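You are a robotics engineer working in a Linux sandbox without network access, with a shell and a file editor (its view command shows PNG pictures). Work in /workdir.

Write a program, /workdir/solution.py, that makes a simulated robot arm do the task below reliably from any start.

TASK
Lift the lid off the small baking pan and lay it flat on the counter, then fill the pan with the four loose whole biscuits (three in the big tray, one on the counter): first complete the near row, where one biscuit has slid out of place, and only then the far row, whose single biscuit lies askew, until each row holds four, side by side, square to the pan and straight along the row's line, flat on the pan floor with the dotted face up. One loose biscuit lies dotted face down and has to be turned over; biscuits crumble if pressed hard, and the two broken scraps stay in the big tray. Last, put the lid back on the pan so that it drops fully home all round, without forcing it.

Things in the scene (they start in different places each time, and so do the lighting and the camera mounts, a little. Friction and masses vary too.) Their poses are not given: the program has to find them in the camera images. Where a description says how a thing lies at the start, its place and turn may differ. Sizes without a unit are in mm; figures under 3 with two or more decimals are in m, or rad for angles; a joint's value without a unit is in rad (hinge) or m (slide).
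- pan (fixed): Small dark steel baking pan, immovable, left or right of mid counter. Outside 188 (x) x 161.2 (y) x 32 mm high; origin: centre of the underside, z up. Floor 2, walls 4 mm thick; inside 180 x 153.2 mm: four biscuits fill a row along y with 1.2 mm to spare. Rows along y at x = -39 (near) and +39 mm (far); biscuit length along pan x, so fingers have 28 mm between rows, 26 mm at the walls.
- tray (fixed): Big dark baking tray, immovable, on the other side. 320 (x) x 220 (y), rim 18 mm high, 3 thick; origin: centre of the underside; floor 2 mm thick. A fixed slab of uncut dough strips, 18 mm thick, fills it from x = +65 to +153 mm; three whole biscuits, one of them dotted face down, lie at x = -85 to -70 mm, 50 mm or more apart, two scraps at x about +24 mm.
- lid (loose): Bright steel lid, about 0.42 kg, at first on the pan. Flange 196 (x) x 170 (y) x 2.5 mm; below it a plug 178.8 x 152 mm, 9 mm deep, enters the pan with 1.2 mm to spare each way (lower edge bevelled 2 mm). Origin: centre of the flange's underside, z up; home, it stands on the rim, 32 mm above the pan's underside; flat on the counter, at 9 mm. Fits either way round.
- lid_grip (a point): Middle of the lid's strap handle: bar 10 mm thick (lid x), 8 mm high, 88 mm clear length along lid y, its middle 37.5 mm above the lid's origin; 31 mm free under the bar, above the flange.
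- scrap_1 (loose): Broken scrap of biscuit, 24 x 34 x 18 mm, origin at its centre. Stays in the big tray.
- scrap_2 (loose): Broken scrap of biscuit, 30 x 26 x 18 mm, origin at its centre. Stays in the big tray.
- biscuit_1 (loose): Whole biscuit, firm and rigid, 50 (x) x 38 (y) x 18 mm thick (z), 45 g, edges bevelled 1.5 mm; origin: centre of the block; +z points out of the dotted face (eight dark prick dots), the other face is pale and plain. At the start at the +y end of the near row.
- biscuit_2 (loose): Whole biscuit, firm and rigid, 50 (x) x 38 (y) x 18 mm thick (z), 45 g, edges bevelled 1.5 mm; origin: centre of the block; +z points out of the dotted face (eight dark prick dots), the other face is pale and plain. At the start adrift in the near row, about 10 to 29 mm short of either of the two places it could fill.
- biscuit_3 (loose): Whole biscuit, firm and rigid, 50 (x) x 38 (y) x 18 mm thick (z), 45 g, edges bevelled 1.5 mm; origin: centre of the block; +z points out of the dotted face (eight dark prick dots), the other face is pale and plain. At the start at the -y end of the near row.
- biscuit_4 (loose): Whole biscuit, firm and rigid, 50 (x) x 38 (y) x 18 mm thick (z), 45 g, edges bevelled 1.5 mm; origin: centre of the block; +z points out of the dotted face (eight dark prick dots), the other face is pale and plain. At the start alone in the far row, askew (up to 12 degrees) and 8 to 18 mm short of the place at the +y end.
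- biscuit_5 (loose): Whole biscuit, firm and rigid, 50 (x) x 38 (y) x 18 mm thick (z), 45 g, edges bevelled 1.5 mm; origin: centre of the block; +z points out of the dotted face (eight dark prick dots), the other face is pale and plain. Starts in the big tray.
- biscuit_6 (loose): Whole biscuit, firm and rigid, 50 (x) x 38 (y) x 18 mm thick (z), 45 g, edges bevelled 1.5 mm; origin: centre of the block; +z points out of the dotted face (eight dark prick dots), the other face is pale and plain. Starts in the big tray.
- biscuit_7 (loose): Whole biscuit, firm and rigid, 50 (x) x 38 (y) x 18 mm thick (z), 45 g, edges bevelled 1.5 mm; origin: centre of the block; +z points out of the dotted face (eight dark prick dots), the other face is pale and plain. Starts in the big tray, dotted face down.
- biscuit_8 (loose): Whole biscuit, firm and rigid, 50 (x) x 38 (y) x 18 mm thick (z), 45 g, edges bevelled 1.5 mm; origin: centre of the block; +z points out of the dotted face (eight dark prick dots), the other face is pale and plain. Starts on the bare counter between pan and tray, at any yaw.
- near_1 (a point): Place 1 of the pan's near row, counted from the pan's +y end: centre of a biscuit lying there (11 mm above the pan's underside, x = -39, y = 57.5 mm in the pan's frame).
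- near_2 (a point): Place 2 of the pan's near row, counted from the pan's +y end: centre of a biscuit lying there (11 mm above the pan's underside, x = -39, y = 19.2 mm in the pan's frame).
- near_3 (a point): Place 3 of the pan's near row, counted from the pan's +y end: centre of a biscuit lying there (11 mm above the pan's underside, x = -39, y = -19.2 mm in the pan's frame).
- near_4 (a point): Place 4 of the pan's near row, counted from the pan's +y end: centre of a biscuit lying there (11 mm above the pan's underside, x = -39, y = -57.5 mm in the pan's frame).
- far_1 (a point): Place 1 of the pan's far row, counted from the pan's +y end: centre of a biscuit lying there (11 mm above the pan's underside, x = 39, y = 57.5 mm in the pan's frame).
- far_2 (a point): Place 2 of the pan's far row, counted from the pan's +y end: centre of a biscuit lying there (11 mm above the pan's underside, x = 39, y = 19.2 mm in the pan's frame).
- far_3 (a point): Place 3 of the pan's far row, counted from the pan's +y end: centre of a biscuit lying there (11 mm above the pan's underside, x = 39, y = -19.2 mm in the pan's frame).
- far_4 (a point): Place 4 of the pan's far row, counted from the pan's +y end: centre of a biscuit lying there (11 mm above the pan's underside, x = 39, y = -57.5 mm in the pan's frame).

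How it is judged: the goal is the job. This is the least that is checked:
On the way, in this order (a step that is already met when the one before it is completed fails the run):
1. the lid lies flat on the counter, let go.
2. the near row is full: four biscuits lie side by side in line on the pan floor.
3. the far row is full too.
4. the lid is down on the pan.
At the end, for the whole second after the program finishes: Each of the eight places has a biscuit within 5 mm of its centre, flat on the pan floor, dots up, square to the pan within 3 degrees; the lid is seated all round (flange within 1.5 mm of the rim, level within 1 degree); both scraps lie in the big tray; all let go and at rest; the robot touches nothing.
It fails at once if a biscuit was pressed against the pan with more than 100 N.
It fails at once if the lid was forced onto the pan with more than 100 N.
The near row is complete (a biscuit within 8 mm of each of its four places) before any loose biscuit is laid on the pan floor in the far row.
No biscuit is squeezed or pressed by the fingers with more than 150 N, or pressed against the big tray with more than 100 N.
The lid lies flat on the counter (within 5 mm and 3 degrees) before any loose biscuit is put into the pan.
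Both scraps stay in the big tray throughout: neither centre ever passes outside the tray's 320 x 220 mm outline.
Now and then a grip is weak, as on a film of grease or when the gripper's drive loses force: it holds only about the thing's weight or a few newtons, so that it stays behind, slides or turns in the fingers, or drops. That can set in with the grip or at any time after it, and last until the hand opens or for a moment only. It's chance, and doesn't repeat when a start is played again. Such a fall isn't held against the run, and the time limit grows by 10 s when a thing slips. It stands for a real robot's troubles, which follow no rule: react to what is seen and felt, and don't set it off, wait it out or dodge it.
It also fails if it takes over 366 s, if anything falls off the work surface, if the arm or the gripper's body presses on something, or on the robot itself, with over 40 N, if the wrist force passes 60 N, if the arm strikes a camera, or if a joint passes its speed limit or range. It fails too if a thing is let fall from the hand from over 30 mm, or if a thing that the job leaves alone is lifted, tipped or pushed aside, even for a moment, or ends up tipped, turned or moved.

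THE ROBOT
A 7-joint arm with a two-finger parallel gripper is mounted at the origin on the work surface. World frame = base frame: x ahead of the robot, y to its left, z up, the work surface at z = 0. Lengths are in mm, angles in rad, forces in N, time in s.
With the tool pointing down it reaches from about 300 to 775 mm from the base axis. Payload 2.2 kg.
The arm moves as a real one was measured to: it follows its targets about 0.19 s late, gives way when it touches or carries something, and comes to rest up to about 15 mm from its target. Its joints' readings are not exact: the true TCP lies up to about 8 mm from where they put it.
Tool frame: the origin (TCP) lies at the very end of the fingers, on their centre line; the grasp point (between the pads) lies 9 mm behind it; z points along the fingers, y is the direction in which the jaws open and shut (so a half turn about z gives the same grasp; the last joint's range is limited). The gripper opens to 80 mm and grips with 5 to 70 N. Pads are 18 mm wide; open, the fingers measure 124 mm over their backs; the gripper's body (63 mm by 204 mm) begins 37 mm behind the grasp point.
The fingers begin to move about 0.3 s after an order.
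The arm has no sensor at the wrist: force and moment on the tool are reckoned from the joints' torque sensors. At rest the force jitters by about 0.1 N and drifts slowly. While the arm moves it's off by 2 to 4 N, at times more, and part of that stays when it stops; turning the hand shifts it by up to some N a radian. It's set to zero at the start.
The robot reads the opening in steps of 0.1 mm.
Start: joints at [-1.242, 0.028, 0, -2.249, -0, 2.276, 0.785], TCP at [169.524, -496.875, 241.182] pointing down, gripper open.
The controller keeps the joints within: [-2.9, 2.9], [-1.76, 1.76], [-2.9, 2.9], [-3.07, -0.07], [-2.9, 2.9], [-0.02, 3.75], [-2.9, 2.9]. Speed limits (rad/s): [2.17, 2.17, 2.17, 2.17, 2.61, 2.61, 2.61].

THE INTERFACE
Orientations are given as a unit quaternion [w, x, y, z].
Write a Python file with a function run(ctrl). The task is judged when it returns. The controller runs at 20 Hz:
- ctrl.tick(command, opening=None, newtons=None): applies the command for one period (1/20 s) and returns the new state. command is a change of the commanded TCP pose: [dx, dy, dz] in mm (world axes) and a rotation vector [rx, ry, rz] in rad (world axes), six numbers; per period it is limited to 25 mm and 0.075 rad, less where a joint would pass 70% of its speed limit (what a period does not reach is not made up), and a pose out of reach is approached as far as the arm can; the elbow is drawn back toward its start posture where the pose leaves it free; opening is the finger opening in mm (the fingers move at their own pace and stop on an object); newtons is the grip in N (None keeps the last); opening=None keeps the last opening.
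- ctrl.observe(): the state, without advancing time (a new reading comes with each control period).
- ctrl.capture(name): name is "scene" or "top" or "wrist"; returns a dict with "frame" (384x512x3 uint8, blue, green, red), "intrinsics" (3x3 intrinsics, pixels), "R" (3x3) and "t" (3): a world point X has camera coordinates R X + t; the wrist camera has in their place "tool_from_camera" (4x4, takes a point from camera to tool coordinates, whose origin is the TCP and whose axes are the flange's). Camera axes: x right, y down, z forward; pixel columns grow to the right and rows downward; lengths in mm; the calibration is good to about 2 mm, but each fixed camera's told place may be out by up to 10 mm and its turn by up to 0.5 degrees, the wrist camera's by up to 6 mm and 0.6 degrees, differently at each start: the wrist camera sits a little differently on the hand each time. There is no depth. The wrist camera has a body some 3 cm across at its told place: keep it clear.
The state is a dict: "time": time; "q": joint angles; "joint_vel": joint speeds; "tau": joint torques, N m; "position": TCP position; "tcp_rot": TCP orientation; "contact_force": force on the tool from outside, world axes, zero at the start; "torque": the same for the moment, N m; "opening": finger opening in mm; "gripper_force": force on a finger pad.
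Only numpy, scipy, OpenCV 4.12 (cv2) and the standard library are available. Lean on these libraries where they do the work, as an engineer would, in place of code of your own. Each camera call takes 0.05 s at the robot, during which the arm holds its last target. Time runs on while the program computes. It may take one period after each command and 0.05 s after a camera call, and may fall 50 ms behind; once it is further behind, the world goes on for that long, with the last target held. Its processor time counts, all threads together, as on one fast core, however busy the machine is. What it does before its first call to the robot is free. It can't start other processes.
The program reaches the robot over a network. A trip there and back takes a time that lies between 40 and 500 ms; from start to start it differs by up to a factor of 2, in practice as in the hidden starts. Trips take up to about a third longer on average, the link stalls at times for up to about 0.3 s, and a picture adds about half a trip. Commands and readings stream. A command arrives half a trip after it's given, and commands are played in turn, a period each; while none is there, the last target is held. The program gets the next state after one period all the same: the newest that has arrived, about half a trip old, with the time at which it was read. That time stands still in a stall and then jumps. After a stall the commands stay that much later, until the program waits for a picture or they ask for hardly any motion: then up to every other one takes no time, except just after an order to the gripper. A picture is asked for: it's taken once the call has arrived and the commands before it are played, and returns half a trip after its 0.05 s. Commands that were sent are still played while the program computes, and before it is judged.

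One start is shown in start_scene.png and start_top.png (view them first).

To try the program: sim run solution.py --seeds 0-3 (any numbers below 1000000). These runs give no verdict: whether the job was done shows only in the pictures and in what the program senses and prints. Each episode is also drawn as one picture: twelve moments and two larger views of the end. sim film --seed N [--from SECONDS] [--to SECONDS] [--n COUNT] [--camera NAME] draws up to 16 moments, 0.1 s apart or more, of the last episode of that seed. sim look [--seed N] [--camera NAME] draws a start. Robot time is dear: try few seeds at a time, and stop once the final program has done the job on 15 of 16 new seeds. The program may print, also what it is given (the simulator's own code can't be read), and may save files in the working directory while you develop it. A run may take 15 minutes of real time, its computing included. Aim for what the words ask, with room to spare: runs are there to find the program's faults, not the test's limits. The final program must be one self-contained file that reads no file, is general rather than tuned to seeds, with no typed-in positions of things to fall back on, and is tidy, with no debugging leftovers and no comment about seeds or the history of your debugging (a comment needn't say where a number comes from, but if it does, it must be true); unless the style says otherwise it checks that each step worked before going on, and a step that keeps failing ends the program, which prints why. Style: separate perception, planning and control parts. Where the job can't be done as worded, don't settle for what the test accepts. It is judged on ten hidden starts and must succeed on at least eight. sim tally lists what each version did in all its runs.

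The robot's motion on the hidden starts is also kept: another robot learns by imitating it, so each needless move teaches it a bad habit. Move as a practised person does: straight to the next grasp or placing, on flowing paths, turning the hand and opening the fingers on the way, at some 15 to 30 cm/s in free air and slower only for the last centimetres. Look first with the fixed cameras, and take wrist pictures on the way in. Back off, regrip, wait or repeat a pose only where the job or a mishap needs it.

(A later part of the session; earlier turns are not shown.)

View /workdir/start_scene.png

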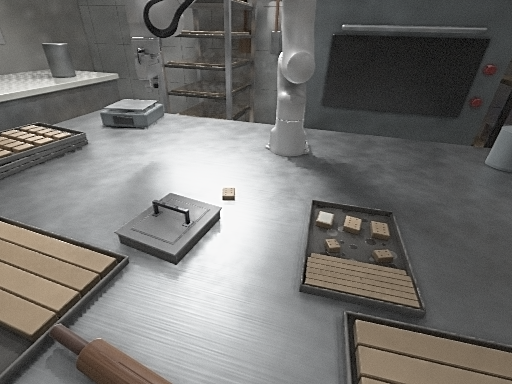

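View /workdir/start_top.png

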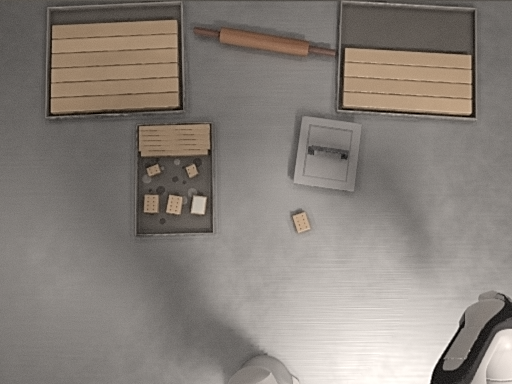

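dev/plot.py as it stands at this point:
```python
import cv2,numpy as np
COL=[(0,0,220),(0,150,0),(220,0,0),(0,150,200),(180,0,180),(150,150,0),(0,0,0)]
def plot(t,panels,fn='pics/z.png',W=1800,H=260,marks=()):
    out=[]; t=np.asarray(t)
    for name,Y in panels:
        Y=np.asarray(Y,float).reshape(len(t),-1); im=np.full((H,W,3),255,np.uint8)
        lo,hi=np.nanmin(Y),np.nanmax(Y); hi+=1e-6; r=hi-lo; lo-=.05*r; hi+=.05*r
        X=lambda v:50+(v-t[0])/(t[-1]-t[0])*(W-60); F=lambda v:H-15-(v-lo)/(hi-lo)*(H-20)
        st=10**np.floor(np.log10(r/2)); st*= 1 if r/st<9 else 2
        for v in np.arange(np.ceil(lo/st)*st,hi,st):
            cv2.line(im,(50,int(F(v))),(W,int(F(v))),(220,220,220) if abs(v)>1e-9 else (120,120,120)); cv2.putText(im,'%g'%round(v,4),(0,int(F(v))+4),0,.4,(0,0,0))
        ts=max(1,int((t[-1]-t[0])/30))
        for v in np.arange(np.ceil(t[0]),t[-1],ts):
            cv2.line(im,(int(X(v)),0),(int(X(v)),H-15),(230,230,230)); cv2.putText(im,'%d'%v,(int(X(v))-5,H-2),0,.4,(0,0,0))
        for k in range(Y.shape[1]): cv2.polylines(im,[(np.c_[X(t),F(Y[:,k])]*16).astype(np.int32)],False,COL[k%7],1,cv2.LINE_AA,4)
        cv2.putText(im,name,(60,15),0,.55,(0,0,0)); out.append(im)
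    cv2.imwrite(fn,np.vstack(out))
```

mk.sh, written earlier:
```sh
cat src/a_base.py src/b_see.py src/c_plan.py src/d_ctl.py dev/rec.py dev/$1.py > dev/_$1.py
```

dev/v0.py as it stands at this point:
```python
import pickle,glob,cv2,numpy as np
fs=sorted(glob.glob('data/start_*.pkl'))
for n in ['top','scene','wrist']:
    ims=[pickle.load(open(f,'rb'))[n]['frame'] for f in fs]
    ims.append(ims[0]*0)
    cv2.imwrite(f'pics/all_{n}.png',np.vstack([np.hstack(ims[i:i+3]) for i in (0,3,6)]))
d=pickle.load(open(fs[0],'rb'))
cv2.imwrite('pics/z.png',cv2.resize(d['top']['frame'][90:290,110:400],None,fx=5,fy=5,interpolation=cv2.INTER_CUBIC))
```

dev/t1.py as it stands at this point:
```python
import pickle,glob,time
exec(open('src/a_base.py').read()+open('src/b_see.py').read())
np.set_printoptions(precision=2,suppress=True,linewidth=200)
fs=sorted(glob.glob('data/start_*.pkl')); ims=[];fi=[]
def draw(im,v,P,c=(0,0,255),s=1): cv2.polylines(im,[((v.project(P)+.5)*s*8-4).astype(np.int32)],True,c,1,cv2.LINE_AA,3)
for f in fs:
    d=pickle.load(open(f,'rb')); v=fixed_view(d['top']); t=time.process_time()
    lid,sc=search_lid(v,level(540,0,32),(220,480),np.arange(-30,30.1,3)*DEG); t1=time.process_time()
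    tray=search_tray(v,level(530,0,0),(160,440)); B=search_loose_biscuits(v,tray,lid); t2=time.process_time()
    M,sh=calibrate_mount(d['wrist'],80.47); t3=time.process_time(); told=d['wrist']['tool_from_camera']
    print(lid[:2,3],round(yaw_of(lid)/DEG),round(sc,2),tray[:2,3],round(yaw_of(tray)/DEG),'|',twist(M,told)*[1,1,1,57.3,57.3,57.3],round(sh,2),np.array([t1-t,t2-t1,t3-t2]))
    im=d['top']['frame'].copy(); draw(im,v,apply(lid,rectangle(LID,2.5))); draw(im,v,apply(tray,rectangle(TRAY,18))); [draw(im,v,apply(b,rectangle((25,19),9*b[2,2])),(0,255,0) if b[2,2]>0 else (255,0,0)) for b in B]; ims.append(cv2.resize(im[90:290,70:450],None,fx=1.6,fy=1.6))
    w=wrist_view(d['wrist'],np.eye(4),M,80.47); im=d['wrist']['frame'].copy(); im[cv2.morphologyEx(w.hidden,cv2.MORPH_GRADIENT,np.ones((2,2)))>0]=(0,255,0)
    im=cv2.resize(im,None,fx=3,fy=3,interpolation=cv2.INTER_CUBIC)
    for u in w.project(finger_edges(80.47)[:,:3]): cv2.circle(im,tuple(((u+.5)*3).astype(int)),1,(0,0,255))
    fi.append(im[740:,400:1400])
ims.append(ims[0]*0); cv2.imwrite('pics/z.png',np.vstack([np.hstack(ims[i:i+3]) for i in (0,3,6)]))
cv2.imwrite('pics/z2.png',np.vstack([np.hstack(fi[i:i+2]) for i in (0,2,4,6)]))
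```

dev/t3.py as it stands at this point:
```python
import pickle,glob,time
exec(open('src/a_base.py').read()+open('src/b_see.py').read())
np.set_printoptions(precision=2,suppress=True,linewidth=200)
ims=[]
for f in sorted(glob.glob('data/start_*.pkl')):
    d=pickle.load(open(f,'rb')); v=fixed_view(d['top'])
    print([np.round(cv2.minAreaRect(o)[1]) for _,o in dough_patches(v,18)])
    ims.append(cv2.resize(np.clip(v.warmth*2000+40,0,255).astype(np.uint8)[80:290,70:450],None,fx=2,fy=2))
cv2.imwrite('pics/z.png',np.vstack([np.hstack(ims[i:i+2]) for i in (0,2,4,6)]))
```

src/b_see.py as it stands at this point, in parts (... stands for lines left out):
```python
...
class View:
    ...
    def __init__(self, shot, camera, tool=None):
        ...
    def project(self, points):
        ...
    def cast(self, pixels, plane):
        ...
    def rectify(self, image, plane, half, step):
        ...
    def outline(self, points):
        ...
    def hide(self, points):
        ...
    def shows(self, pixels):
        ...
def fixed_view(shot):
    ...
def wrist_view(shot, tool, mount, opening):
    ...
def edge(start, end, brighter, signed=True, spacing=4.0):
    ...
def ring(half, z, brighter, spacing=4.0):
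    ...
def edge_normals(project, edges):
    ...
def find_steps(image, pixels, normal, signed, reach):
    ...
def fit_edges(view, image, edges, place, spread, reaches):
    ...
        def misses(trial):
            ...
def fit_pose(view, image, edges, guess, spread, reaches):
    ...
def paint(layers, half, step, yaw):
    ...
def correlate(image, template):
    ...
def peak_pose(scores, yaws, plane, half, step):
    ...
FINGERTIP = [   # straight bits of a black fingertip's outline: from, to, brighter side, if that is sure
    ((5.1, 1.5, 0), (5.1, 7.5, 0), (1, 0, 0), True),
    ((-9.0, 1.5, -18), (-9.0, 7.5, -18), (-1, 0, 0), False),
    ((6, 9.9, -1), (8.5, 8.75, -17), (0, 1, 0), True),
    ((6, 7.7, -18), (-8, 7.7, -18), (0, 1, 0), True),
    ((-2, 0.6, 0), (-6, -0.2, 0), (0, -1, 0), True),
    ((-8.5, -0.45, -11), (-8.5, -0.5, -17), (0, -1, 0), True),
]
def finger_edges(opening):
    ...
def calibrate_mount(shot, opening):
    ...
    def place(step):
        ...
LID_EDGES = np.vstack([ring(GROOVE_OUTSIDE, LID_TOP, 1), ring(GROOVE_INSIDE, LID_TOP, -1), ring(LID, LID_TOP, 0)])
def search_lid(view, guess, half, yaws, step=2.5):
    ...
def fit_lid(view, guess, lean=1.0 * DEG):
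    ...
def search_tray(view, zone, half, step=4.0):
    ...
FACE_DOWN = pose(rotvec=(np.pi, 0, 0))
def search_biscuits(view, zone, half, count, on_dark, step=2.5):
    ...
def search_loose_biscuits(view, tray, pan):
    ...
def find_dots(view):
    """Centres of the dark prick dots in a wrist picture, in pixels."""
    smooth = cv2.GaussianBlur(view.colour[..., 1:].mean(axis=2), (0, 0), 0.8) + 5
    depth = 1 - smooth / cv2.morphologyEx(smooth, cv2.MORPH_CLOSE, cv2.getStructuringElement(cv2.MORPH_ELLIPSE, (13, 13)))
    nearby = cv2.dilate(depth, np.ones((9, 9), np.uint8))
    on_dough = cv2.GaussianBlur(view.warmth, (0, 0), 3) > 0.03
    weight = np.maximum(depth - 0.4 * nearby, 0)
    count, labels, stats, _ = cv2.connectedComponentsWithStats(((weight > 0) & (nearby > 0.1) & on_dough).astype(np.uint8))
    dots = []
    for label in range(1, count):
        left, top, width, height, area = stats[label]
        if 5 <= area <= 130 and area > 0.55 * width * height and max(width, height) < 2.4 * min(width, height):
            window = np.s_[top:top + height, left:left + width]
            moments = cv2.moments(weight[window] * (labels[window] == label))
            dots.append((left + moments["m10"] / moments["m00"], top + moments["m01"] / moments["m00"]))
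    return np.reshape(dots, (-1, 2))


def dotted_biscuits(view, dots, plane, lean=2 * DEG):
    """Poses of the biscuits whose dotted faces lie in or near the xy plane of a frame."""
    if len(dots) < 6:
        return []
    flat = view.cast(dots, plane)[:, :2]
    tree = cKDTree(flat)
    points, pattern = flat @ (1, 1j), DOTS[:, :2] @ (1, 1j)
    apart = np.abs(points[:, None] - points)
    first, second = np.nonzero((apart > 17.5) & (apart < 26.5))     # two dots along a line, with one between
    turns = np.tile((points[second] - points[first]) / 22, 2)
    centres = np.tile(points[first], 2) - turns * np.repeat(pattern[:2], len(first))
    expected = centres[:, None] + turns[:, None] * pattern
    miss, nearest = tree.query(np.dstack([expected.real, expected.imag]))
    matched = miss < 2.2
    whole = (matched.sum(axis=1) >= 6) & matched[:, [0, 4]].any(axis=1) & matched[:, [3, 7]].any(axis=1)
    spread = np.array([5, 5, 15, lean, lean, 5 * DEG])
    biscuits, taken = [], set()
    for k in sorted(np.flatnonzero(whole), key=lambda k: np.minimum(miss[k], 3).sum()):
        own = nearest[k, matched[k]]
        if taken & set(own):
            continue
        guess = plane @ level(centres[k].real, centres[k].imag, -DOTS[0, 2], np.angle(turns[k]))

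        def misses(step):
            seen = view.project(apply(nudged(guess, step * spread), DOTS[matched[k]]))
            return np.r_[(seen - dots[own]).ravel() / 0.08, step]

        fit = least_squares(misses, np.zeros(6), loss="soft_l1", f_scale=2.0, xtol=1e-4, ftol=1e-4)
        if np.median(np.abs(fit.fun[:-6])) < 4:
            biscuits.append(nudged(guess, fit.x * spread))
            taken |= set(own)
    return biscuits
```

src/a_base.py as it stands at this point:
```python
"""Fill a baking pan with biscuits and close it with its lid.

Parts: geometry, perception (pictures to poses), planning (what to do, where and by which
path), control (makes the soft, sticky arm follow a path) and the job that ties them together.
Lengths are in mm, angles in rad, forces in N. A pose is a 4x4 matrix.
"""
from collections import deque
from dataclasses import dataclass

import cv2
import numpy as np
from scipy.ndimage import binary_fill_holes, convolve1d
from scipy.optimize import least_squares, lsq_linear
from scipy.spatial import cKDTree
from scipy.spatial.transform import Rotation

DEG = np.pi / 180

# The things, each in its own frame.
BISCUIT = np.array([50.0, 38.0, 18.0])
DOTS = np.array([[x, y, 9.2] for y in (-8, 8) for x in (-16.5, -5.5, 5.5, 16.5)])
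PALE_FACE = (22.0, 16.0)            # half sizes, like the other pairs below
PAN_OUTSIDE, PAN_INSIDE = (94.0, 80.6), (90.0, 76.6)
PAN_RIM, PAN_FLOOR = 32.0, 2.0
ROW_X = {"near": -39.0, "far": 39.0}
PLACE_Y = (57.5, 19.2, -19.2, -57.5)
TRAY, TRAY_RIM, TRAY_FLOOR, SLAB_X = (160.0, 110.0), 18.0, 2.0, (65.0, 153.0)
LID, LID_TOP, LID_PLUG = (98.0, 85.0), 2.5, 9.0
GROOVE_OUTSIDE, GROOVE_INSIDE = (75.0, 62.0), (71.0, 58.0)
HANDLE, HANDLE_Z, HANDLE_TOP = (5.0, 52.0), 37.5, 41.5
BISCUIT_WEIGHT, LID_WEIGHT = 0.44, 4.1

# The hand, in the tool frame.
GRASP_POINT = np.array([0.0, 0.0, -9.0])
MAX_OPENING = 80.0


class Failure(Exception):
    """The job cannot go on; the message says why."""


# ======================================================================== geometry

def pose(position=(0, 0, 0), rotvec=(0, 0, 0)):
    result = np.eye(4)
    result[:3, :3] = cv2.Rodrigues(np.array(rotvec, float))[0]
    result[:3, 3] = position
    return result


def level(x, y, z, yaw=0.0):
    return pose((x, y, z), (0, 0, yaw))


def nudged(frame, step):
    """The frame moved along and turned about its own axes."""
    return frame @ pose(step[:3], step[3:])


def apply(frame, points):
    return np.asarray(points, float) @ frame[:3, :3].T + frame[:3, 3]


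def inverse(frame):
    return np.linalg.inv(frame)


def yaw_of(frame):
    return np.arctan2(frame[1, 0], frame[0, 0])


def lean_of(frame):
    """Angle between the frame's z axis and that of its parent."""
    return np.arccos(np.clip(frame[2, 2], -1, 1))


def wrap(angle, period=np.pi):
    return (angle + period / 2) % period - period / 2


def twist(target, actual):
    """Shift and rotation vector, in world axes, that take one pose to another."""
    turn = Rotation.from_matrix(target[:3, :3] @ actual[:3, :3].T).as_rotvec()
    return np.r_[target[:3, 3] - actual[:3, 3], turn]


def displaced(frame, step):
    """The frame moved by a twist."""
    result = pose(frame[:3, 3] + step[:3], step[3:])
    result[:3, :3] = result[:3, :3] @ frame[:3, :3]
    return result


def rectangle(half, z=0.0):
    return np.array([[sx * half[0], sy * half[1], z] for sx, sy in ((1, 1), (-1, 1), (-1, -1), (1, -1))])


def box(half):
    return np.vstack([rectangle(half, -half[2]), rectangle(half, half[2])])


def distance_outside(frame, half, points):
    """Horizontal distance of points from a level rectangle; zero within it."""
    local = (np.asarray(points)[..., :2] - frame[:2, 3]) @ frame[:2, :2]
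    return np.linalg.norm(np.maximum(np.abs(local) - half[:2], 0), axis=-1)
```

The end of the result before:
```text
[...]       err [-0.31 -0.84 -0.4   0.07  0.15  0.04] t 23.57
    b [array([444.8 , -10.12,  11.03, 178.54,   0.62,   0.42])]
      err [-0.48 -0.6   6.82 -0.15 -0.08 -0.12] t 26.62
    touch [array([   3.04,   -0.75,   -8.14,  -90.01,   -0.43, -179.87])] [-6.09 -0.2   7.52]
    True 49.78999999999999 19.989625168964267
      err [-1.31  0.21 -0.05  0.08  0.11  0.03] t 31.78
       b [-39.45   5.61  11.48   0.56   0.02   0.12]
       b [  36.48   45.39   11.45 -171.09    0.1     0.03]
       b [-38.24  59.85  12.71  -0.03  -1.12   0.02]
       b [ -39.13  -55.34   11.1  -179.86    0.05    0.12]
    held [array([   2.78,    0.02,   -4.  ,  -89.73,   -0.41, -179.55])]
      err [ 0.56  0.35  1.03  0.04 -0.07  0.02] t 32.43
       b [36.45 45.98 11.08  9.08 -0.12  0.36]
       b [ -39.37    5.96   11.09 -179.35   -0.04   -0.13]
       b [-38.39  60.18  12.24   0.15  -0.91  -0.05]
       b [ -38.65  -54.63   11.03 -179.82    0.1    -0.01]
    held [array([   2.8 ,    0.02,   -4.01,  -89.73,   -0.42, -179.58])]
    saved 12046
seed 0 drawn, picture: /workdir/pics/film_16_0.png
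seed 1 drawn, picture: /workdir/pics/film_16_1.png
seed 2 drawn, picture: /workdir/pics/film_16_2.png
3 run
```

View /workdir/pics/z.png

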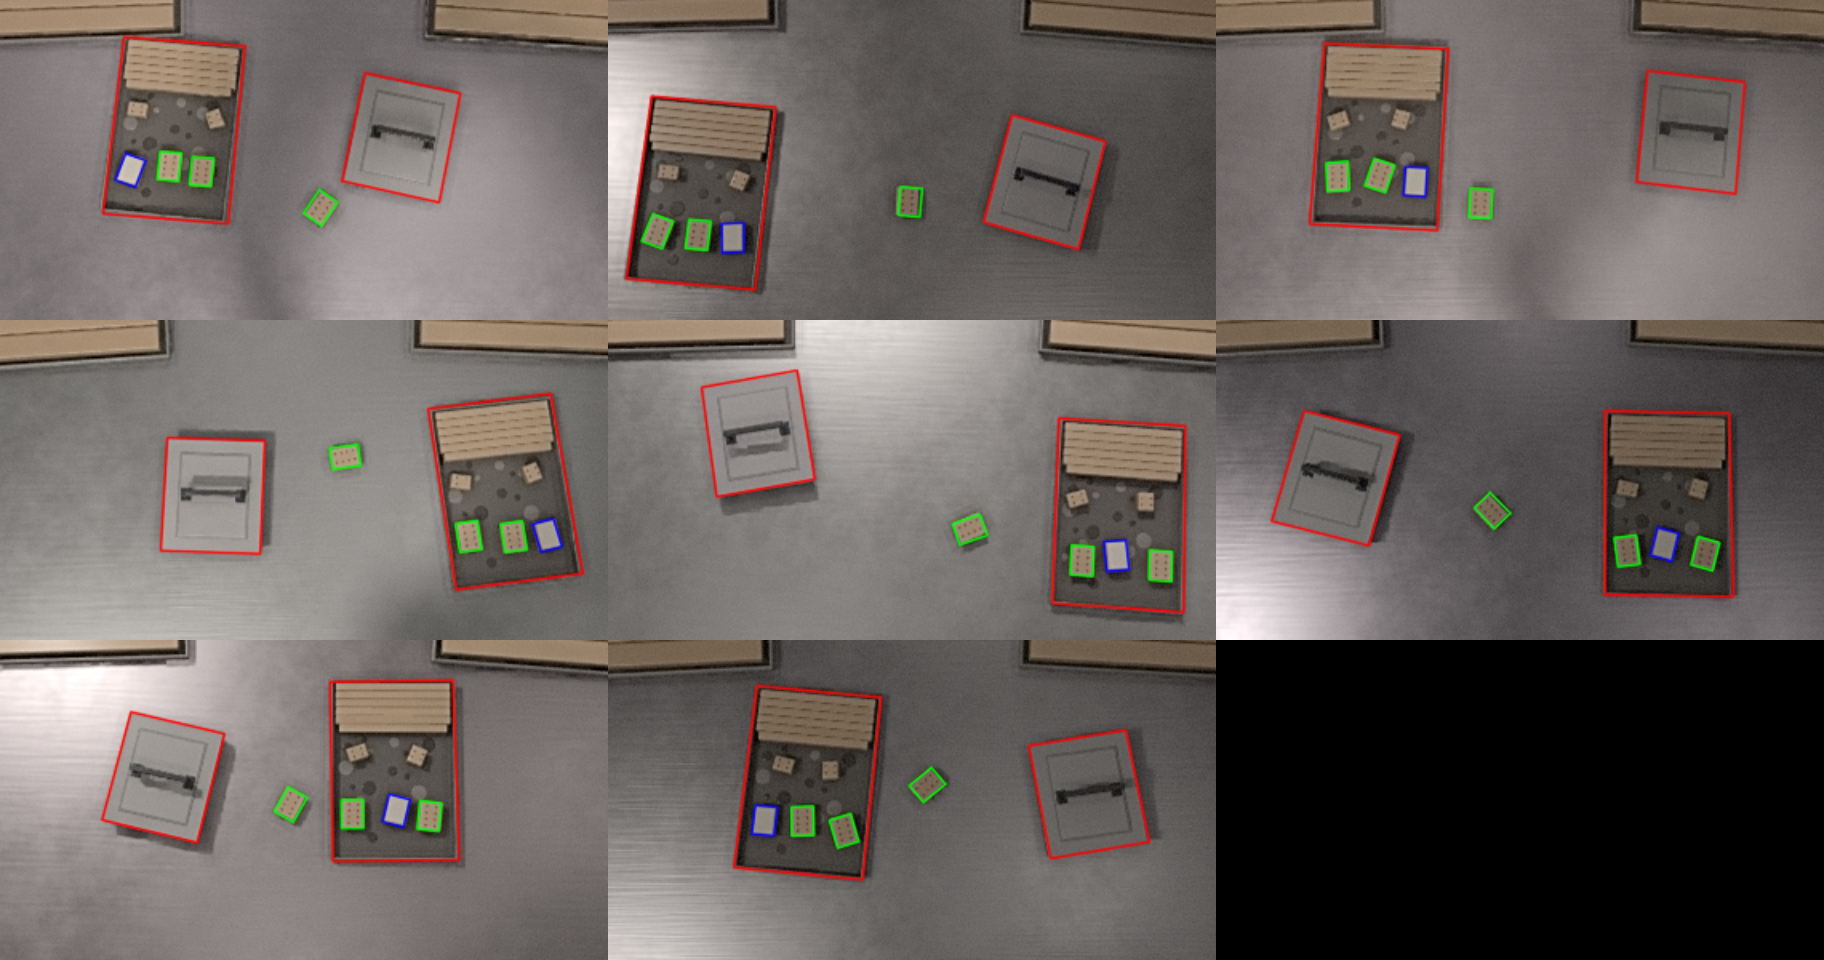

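```bash
cd /workdir; cat > dev/lib.py <<'E'
import pickle,glob,time,sys
sys.path.insert(0,'dev')
from plot import plot
exec(''.join(open('src/'+f).read() for f in ('a_base.py','b_see.py','c_plan.py','d_ctl.py')))
np.set_printoptions(precision=2,suppress=True,linewidth=200)
def meas(s): return pose(s['position'],Rotation.from_quat(s['tcp_rot'],scalar_first=True).as_rotvec())
def show(T): return np.r_[T[:3,3],Rotation.from_matrix(T[:3,:3]).as_euler('ZYX',degrees=True)]
def draw(im,v,P,c=(0,0,255),s=1): cv2.polylines(im,[((v.project(P)+.5)*s*8-4).astype(np.int32)],True,c,1,cv2.LINE_AA,3)
def sheet(ims,n,fn='pics/z.png'):
    ims=list(ims)
    while len(ims)%n: ims.append(ims[0]*0)
    cv2.imwrite(fn,np.vstack([np.hstack(ims[i:i+n]) for i in range(0,len(ims),n)]))
E
cat > dev/t4.py <<'E'
exec(open('dev/lib.py').read())
ims=[]
for k in (719,23900,12046):
    log,pics,_=pickle.load(open(f'data/e1_{k}.pkl','rb')); ims+=[pics[i]['frame'] for i in (4,6,7,8,12)][:5]
sheet([ims[i] for i in (0,1,2,4,5,6,7,9,10,11,12,14)],4)
log,pics,_=pickle.load(open(f'data/e1_719.pkl','rb'))
G=lambda k:np.array([l[k] for l in log]); t=np.arange(len(log))*.05
ref=G('ref')[:,:3,3]; pos=G('position')
e=np.array([twist(meas(log[min(i+7,len(log)-1)]),l['ref']) for i,l in enumerate(log)])
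plot(t,[('v',np.c_[np.gradient(ref,.05,axis=0)]),('e',np.clip(e[:,:3],-6,6)),('er',np.clip(e[:,3:]*57,-2,2)),('d',G('err')[:,:3]),('F',G('contact_force')),('open',np.c_[G('opening'),G('gripper_force')]),('q3',np.c_[G('q')[:,2],G('qm')[:,2],G('qc')[:,2]])],'pics/z2.png',H=230)
print([p['i']*.05 for p in pics])
E
python3 dev/t4.py
```

View /workdir/pics/z.png

View /workdir/pics/z2.png

```text
[0.0, 0.0, 3.35, 3.6500000000000004, 6.45, 9.05, 13.4, 14.600000000000001, 16.1, 18.0, 19.950000000000003, 22.5, 27.25, 27.55]
```

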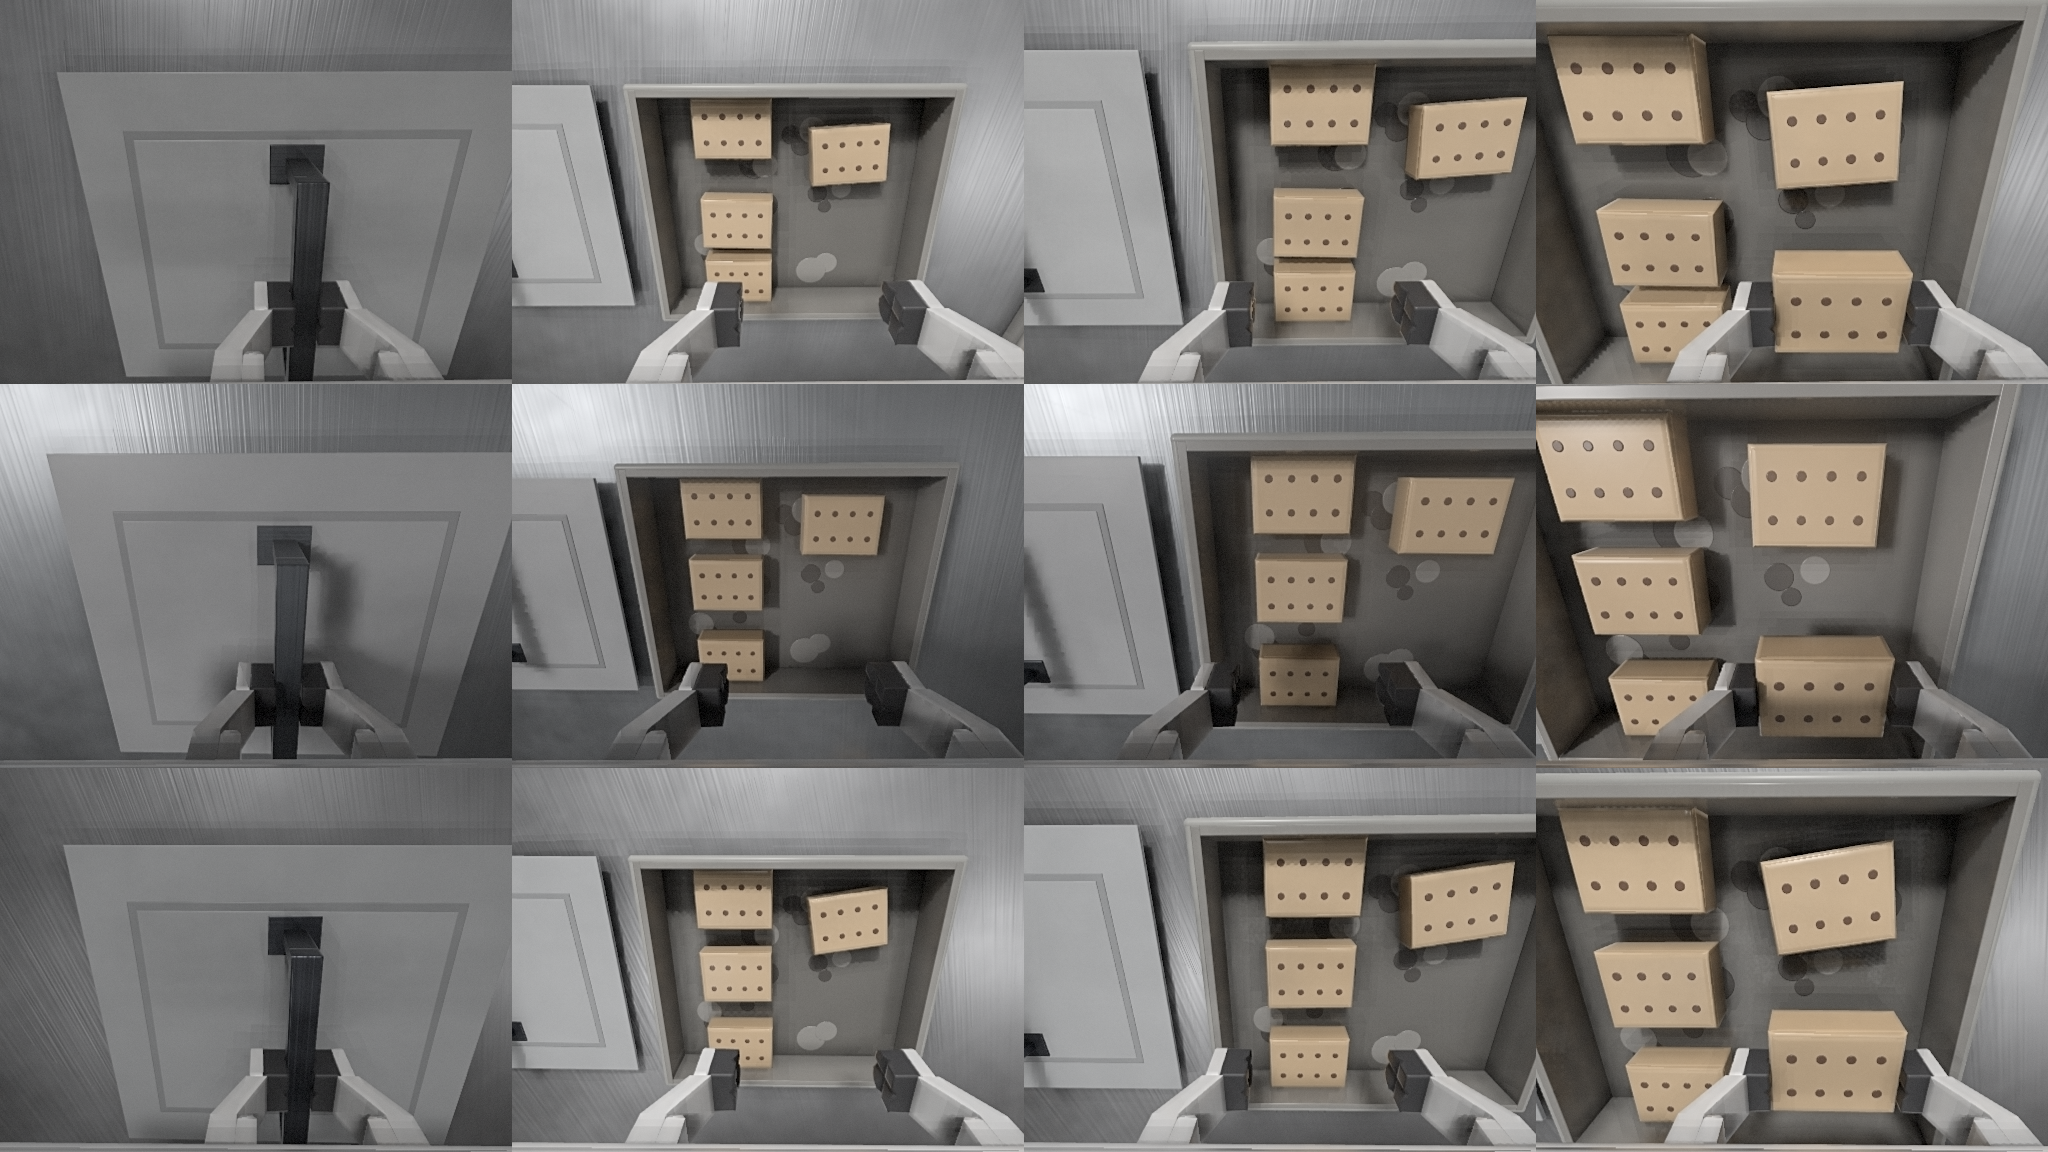

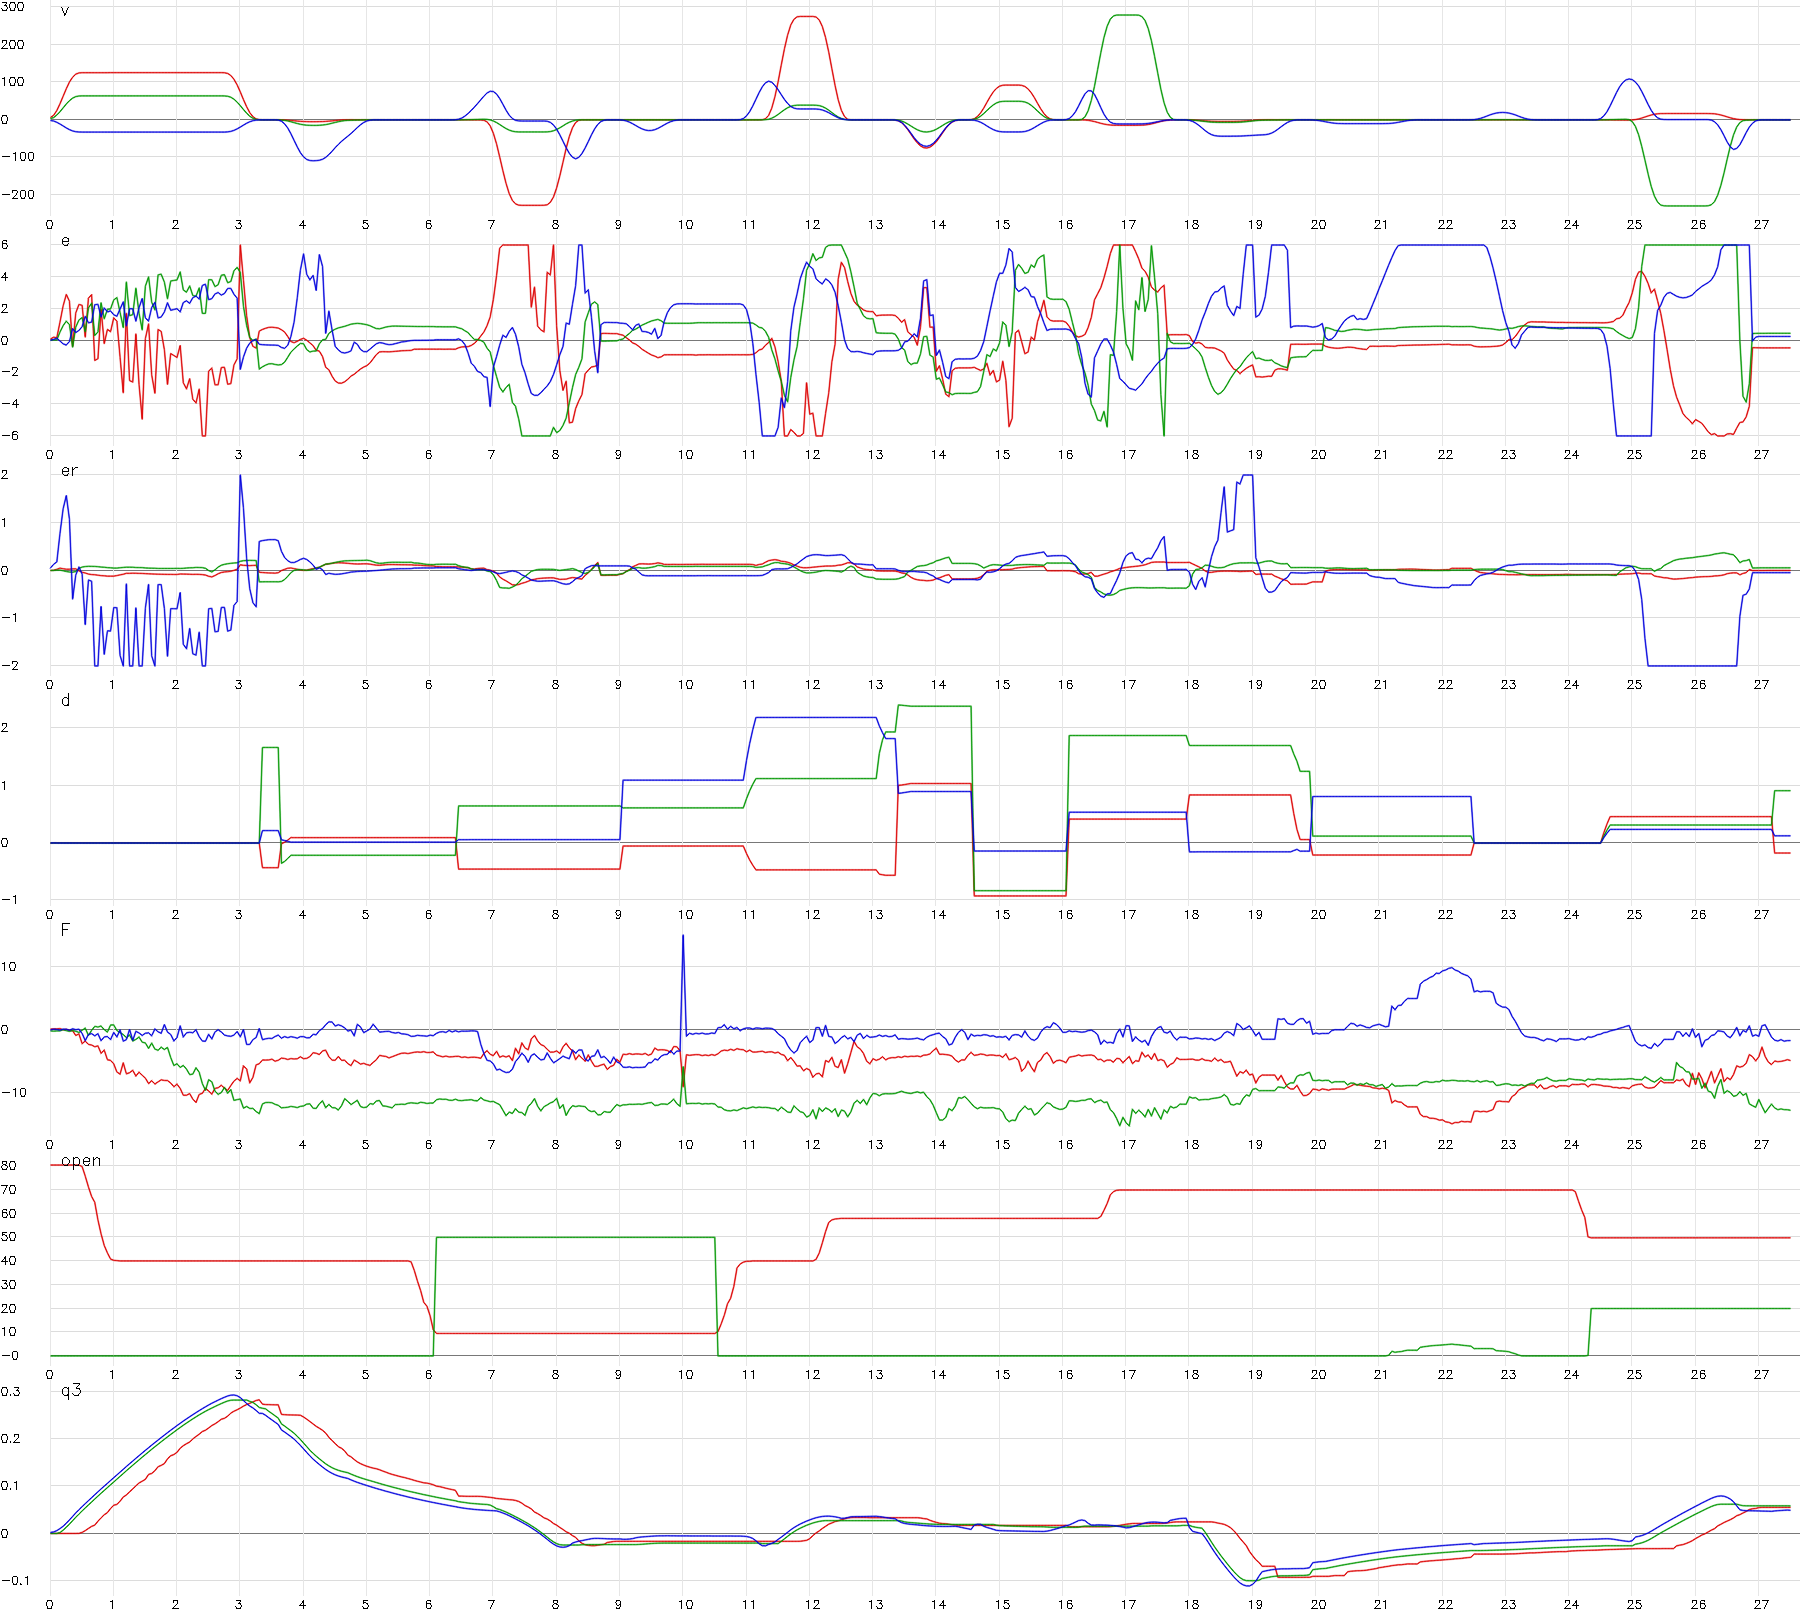

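```bash
cd /workdir; python3 - <<'E'
s=open('dev/e1.py').read()
s=s[:s.index("    def pb(v)")].replace("'e1'","'e2'")+'''    rng=np.random.default_rng(1); arm.LEAD=0
    for k in range(30):
        p=over(pan,60,0,-5)+np.r_[rng.uniform(-7,7,3),rng.uniform(-.015,.015,3)]
        arm.follow((p,25),touching=True); arm.picture(.1); arm.picture(0); arm.error*=0
'''
open('dev/e2.py','w').write(s)
E
sh dev/mk.sh e2; sim run dev/_e2.py --seeds 1 | head -3
cat > dev/t5.py <<'E'
exec(open('dev/lib.py').read())
log,pics,_=pickle.load(open(f'data/e2_23900.pkl','rb'))
M,_=calibrate_mount(pics[1],80.47); P=pics[6:]; 
V=[wrist_view(p,meas(p['after']),M,58) for p in P]; D=[find_dots(v) for v in V]
B=dotted_biscuits(V[1],D[1],level(0,0,22)); print(len(B)); X=np.vstack([apply(b,DOTS) for b in B]); X[:,2]=np.c_[X[:,:2],np.ones(len(X))]@np.linalg.lstsq(np.c_[X[:,:2],np.ones(len(X))],X[:,2],rcond=None)[0]
E=[]
for it in range(3):
  E=[];acc=[[] for _ in X]
  for v,d in zip(V,D):
    dist,j=cKDTree(d).query(v.project(X)); m=dist<8; c0=v.camera.copy()
    def res(s): v.camera=displaced(v.tool,s)@M; return (v.project(X[m])-d[j[m]]).ravel()
    f=least_squares(res,np.zeros(6),loss='soft_l1',f_scale=.15,x_scale=[1,1,1,.01,.01,.01]); E.append(np.r_[f.x*[1,1,1,57,57,57],np.median(abs(f.fun))])
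    for i in np.flatnonzero(m): acc[i].append(apply(level(0,0,X[i,2]),v.cast(d[j[i]][None],level(0,0,X[i,2])))[0])
    v.camera=c0
  X=np.array([np.median(a,0) if a else x for a,x in zip(acc,X)])
E=np.array(E); q=np.array([p['after']['q'] for p in P]); pos=np.array([p['after']['position'] for p in P])
for k in range(1,len(P),2): print(E[k-1,:3],pos[k]-pos[k-1],'|',E[k],np.round((q[k]-q[k-2])*1000).astype(int),round(P[k]['after']['time']-P[k-1]['after']['time'],2))
print(E[1::2].std(0))
# play model
Q=np.array([l['q'] for l in log]); 
for w in (.0003,.0006,.001,.002,.004):
    z=Q[0].copy(); Z=[]; kk=0; seq=[]
    for i in range(len(Q)+1):
        for p in P:
            if p['i']==i: z=np.clip(z,p['after']['q']-w,p['after']['q']+w); Z.append(z-p['after']['q'])
        if i<len(Q): z=np.clip(z,Q[i]-w,Q[i]+w)
    A=np.array([np.c_[kinematics(a)[1]*zz*np.array([1000]*3+[57]*3)[:,None],np.eye(6)] for a,zz in zip(q,Z)])[1::2]
    c=np.linalg.lstsq(A.reshape(-1,13),E[1::2,:6].ravel(),rcond=None)[0]; print(w,c[:7]*w*1000,(E[1::2,:6]-A@c).std(0))
E
python3 dev/t5.py
```

```text
seed 1: ran (68.8 s, 0.68 s of it while the program computed)
  peaks (forces smoothed over 0.04 s; joint_speed as a share of its limit): {'wrist_N': 15.88, 'joint_speed': 0.39}
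  printed:
Traceback (most recent call last):
  File "/workdir/dev/t5.py", line 4, in <module>
    V=[wrist_view(p,meas(p['after']),M,58) for p in P]; D=[find_dots(v) for v in V]
                                                           ~~~~~~~~~^^^
  File "<string>", line 415, in find_dots
ZeroDivisionError: float division by zero
```

```bash
cd /workdir; python3 - <<'E'
s=open('src/b_see.py').read()
a=s.index("    weight = np.maximum(depth"); b=s.index("def dotted_biscuits")
s=s[:a]+'''    weight = np.clip((depth / (nearby + 1e-6) - 0.4) / 0.3, 0, 1) * (nearby > 0.1) * on_dough
    _, labels, stats, _ = cv2.connectedComponentsWithStats((weight > 0).astype(np.uint8))
    width, height, area = stats[:, 2:].T
    round_blob = (area >= 5) & (area <= 130) & (area > 0.55 * width * height)
    round_blob &= np.maximum(width, height) < 2.4 * np.minimum(width, height)
    return np.reshape(center_of_mass(weight, labels, np.flatnonzero(round_blob)), (-1, 2))[:, ::-1]


'''+s[b:]
open('src/b_see.py','w').write(s)
E
sed -i 's/binary_fill_holes, convolve1d/binary_fill_holes, center_of_mass, convolve1d/' src/a_base.py; python3 dev/t5.py
```

```text
3
[-0.24 -0.03  0.03] [0.18 0.02 0.1 ] | [ 0.01  0.   -0.   -0.01  0.02 -0.01  0.03] [ -5   9  13  23 -63 -24  53] 0.33
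[-0.06  0.26  0.12] [-0.01  0.   -0.  ] | [-0.07  0.24  0.1   0.06 -0.   -0.    0.03] [-15 -11   0   7  45 -17 -30] 0.35
[-0.09  0.34 -0.46] [ 0.08 -0.37  0.12] | [ 0.03  0.01 -0.01 -0.01  0.03 -0.01  0.03] [ 40  -5 -22 -23 -20  20  23] 0.3
[0.15 0.02 0.06] [-0.26  0.18 -0.12] | [-0.09  0.26  0.03  0.09  0.06 -0.    0.03] [-23 -20   7  -2  23 -32 -31] 0.34
[-0.34  0.45  0.23] [ 0.03 -0.05  0.01] | [-0.17  0.34  0.09  0.04 -0.    0.    0.03] [ 16  29  -6  45  -6 -23  14] 0.3
[ 0.12  0.01 -0.05] [-0.06  0.08 -0.02] | [-0.1   0.28  0.09  0.06  0.01  0.    0.03] [-23 -20   7 -39  11  31 -40] 0.29
[ 0.02  0.14 -0.13] [0.04 0.01 0.11] | [-0.04  0.15  0.    0.   -0.03  0.01  0.02] [ 11  -3   1 -17   3  17  32] 0.32
[-0.16  0.34  0.09] [-0.01 -0.   -0.  ] | [-0.17  0.34  0.09  0.05 -0.01  0.01  0.02] [  0   0  -5  25  -2 -27 -22] 0.36
[-0.28  0.44 -0.29] [ 0.08 -0.2   0.06] | [-0.13  0.14 -0.07  0.04  0.03  0.    0.03] [ 22  -3  -5 -16 -13  12  24] 0.36
[ 0.02 -0.14 -0.03] [-0.09  0.24 -0.01] | [-0.12  0.16 -0.01  0.09 -0.01  0.01  0.03] [-33 -13  11 -20  21  22 -44] 0.34
[-0.15  0.18  0.3 ] [0.19 0.05 0.09] | [-0.17  0.15  0.03  0.02 -0.08  0.02  0.02] [ 0  7 -2  1  0  7  1] 0.27
[-0.29  0.63 -0.08] [ 0.07 -0.27 -0.  ] | [-0.19  0.19 -0.02 -0.02 -0.01  0.    0.03] [ 37   0 -16  17 -25 -27  37] 0.29
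[-0.25  0.09  0.32] [-0.05  0.25  0.01] | [-0.14  0.4   0.16  0.05 -0.04  0.02  0.03] [-24  26   8  37  27 -22 -11] 0.33
[-0.17  0.25 -0.22] [-0.   -0.03  0.07] | [-0.09  0.17 -0.01  0.03  0.    0.01  0.03] [ 14  -5   1 -17   0  40   7] 0.39
[-0.05  0.27  0.11] [-0.05 -0.01 -0.03] | [-0.14  0.22  0.04  0.1  -0.02  0.01  0.03] [ -2  -9 -16  -1 -14 -15  -3] 0.34
[-0.06  0.15  0.12] [0.01 0.01 0.  ] | [-0.03  0.16  0.05  0.04 -0.01 -0.01  0.02] [ 1 13  0 -1 -3  6 11] 0.34
[ 0.07  0.03 -0.18] [ 0.   -0.    0.01] | [-0.01  0.01 -0.07  0.02  0.03 -0.01  0.02] [ -5 -13  20 -28   1  23  -9] 0.34
[-0.17  0.09  0.24] [-0.06  0.04 -0.13] | [-0.19  0.3   0.07  0.   -0.01  0.02  0.03] [  1   2  -5  34   0 -32   5] 0.34
[-0.24  0.23  0.27] [0.14 0.04 0.1 ] | [-0.07  0.26  0.1   0.07  0.03 -0.01  0.03] [  0  24  -8  18   0 -12  -1] 0.29
[ 0.3   0.04 -0.45] [-0.12  0.21  0.14] | [0.03 0.14 0.06 0.09 0.04 0.   0.04] [-15 -15  10 -31   5  34 -17] 0.32
[-0.2   0.44 -0.05] [ 0.1  -0.43 -0.01] | [-0.12  0.19 -0.02  0.04  0.05 -0.    0.03] [ 25  -7  -3   9  -4 -19  25] 0.32
[-0.01  0.03 -0.03] [0.01 0.   0.  ] | [-0.01  0.04 -0.02  0.02 -0.02 -0.    0.03] [ -2   0  -9 -28  -2  22  -9] 0.34
[-0.36  0.39  0.37] [-0.04 -0.01 -0.11] | [-0.25  0.4   0.09  0.08 -0.02  0.02  0.03] [-12   6  15  53   7 -57 -14] 0.33
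[-0.12  0.05 -0.06] [ 0.02 -0.03  0.  ] | [ 0.04 -0.02 -0.02  0.03  0.04 -0.01  0.03] [ 17  11 -19 -32 -15  65  21] 0.34
[-0.05  0.15 -0.13] [-0.02 -0.05 -0.02] | [-0.03  0.01 -0.01 -0.02 -0.01 -0.    0.03] [-4 -8 11 -5  0  2 -1] 0.31
[-0.43  0.37  0.51] [-0.02 -0.01 -0.14] | [-0.13  0.26  0.13 -0.01  0.02 -0.02  0.02] [ -1  12  -6  34  -3 -49 -12] 0.3
[ 0.15  0.07 -0.25] [-0.02 -0.02  0.05] | [-0.06  0.11 -0.    0.05 -0.04  0.    0.03] [ -8 -17   8 -39  12  23  -7] 0.33
[0.01 0.04 0.31] [-0.09  0.08 -0.2 ] | [-0.18  0.34  0.11 -0.01 -0.02  0.01  0.03] [  2   2   0  27   1 -30  16] 0.37
[ 0.03  0.16 -0.38] [-0.07 -0.02 -0.  ] | [-0.1   0.07 -0.12  0.08  0.01  0.01  0.02] [  4 -20   7 -36   1  40  10] 0.34
[-0.1  -0.27 -0.04] [0.07 0.15 0.07] | [ 0.02  0.01  0.02  0.   -0.04  0.    0.02] [-18  27   5   3  12  24 -30] 0.33
[0.08 0.12 0.06 0.04 0.03 0.01 0.01]
0.0003 [ 0.    0.05 -0.    0.02 -0.09 -0.02  0.01] [0.07 0.12 0.06 0.04 0.03 0.01]
0.0006 [-0.    0.05 -0.    0.01 -0.09 -0.03  0.01] [0.07 0.12 0.06 0.04 0.03 0.01]
0.001 [ 0.01  0.04  0.    0.   -0.08 -0.04 -0.01] [0.07 0.12 0.06 0.04 0.03 0.01]
0.002 [ 0.06  0.04  0.02 -0.01 -0.09 -0.06 -0.  ] [0.07 0.12 0.06 0.04 0.03 0.01]
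0.004 [ 0.08  0.04  0.01 -0.01 -0.09 -0.06  0.  ] [0.07 0.12 0.06 0.04 0.03 0.01]
```

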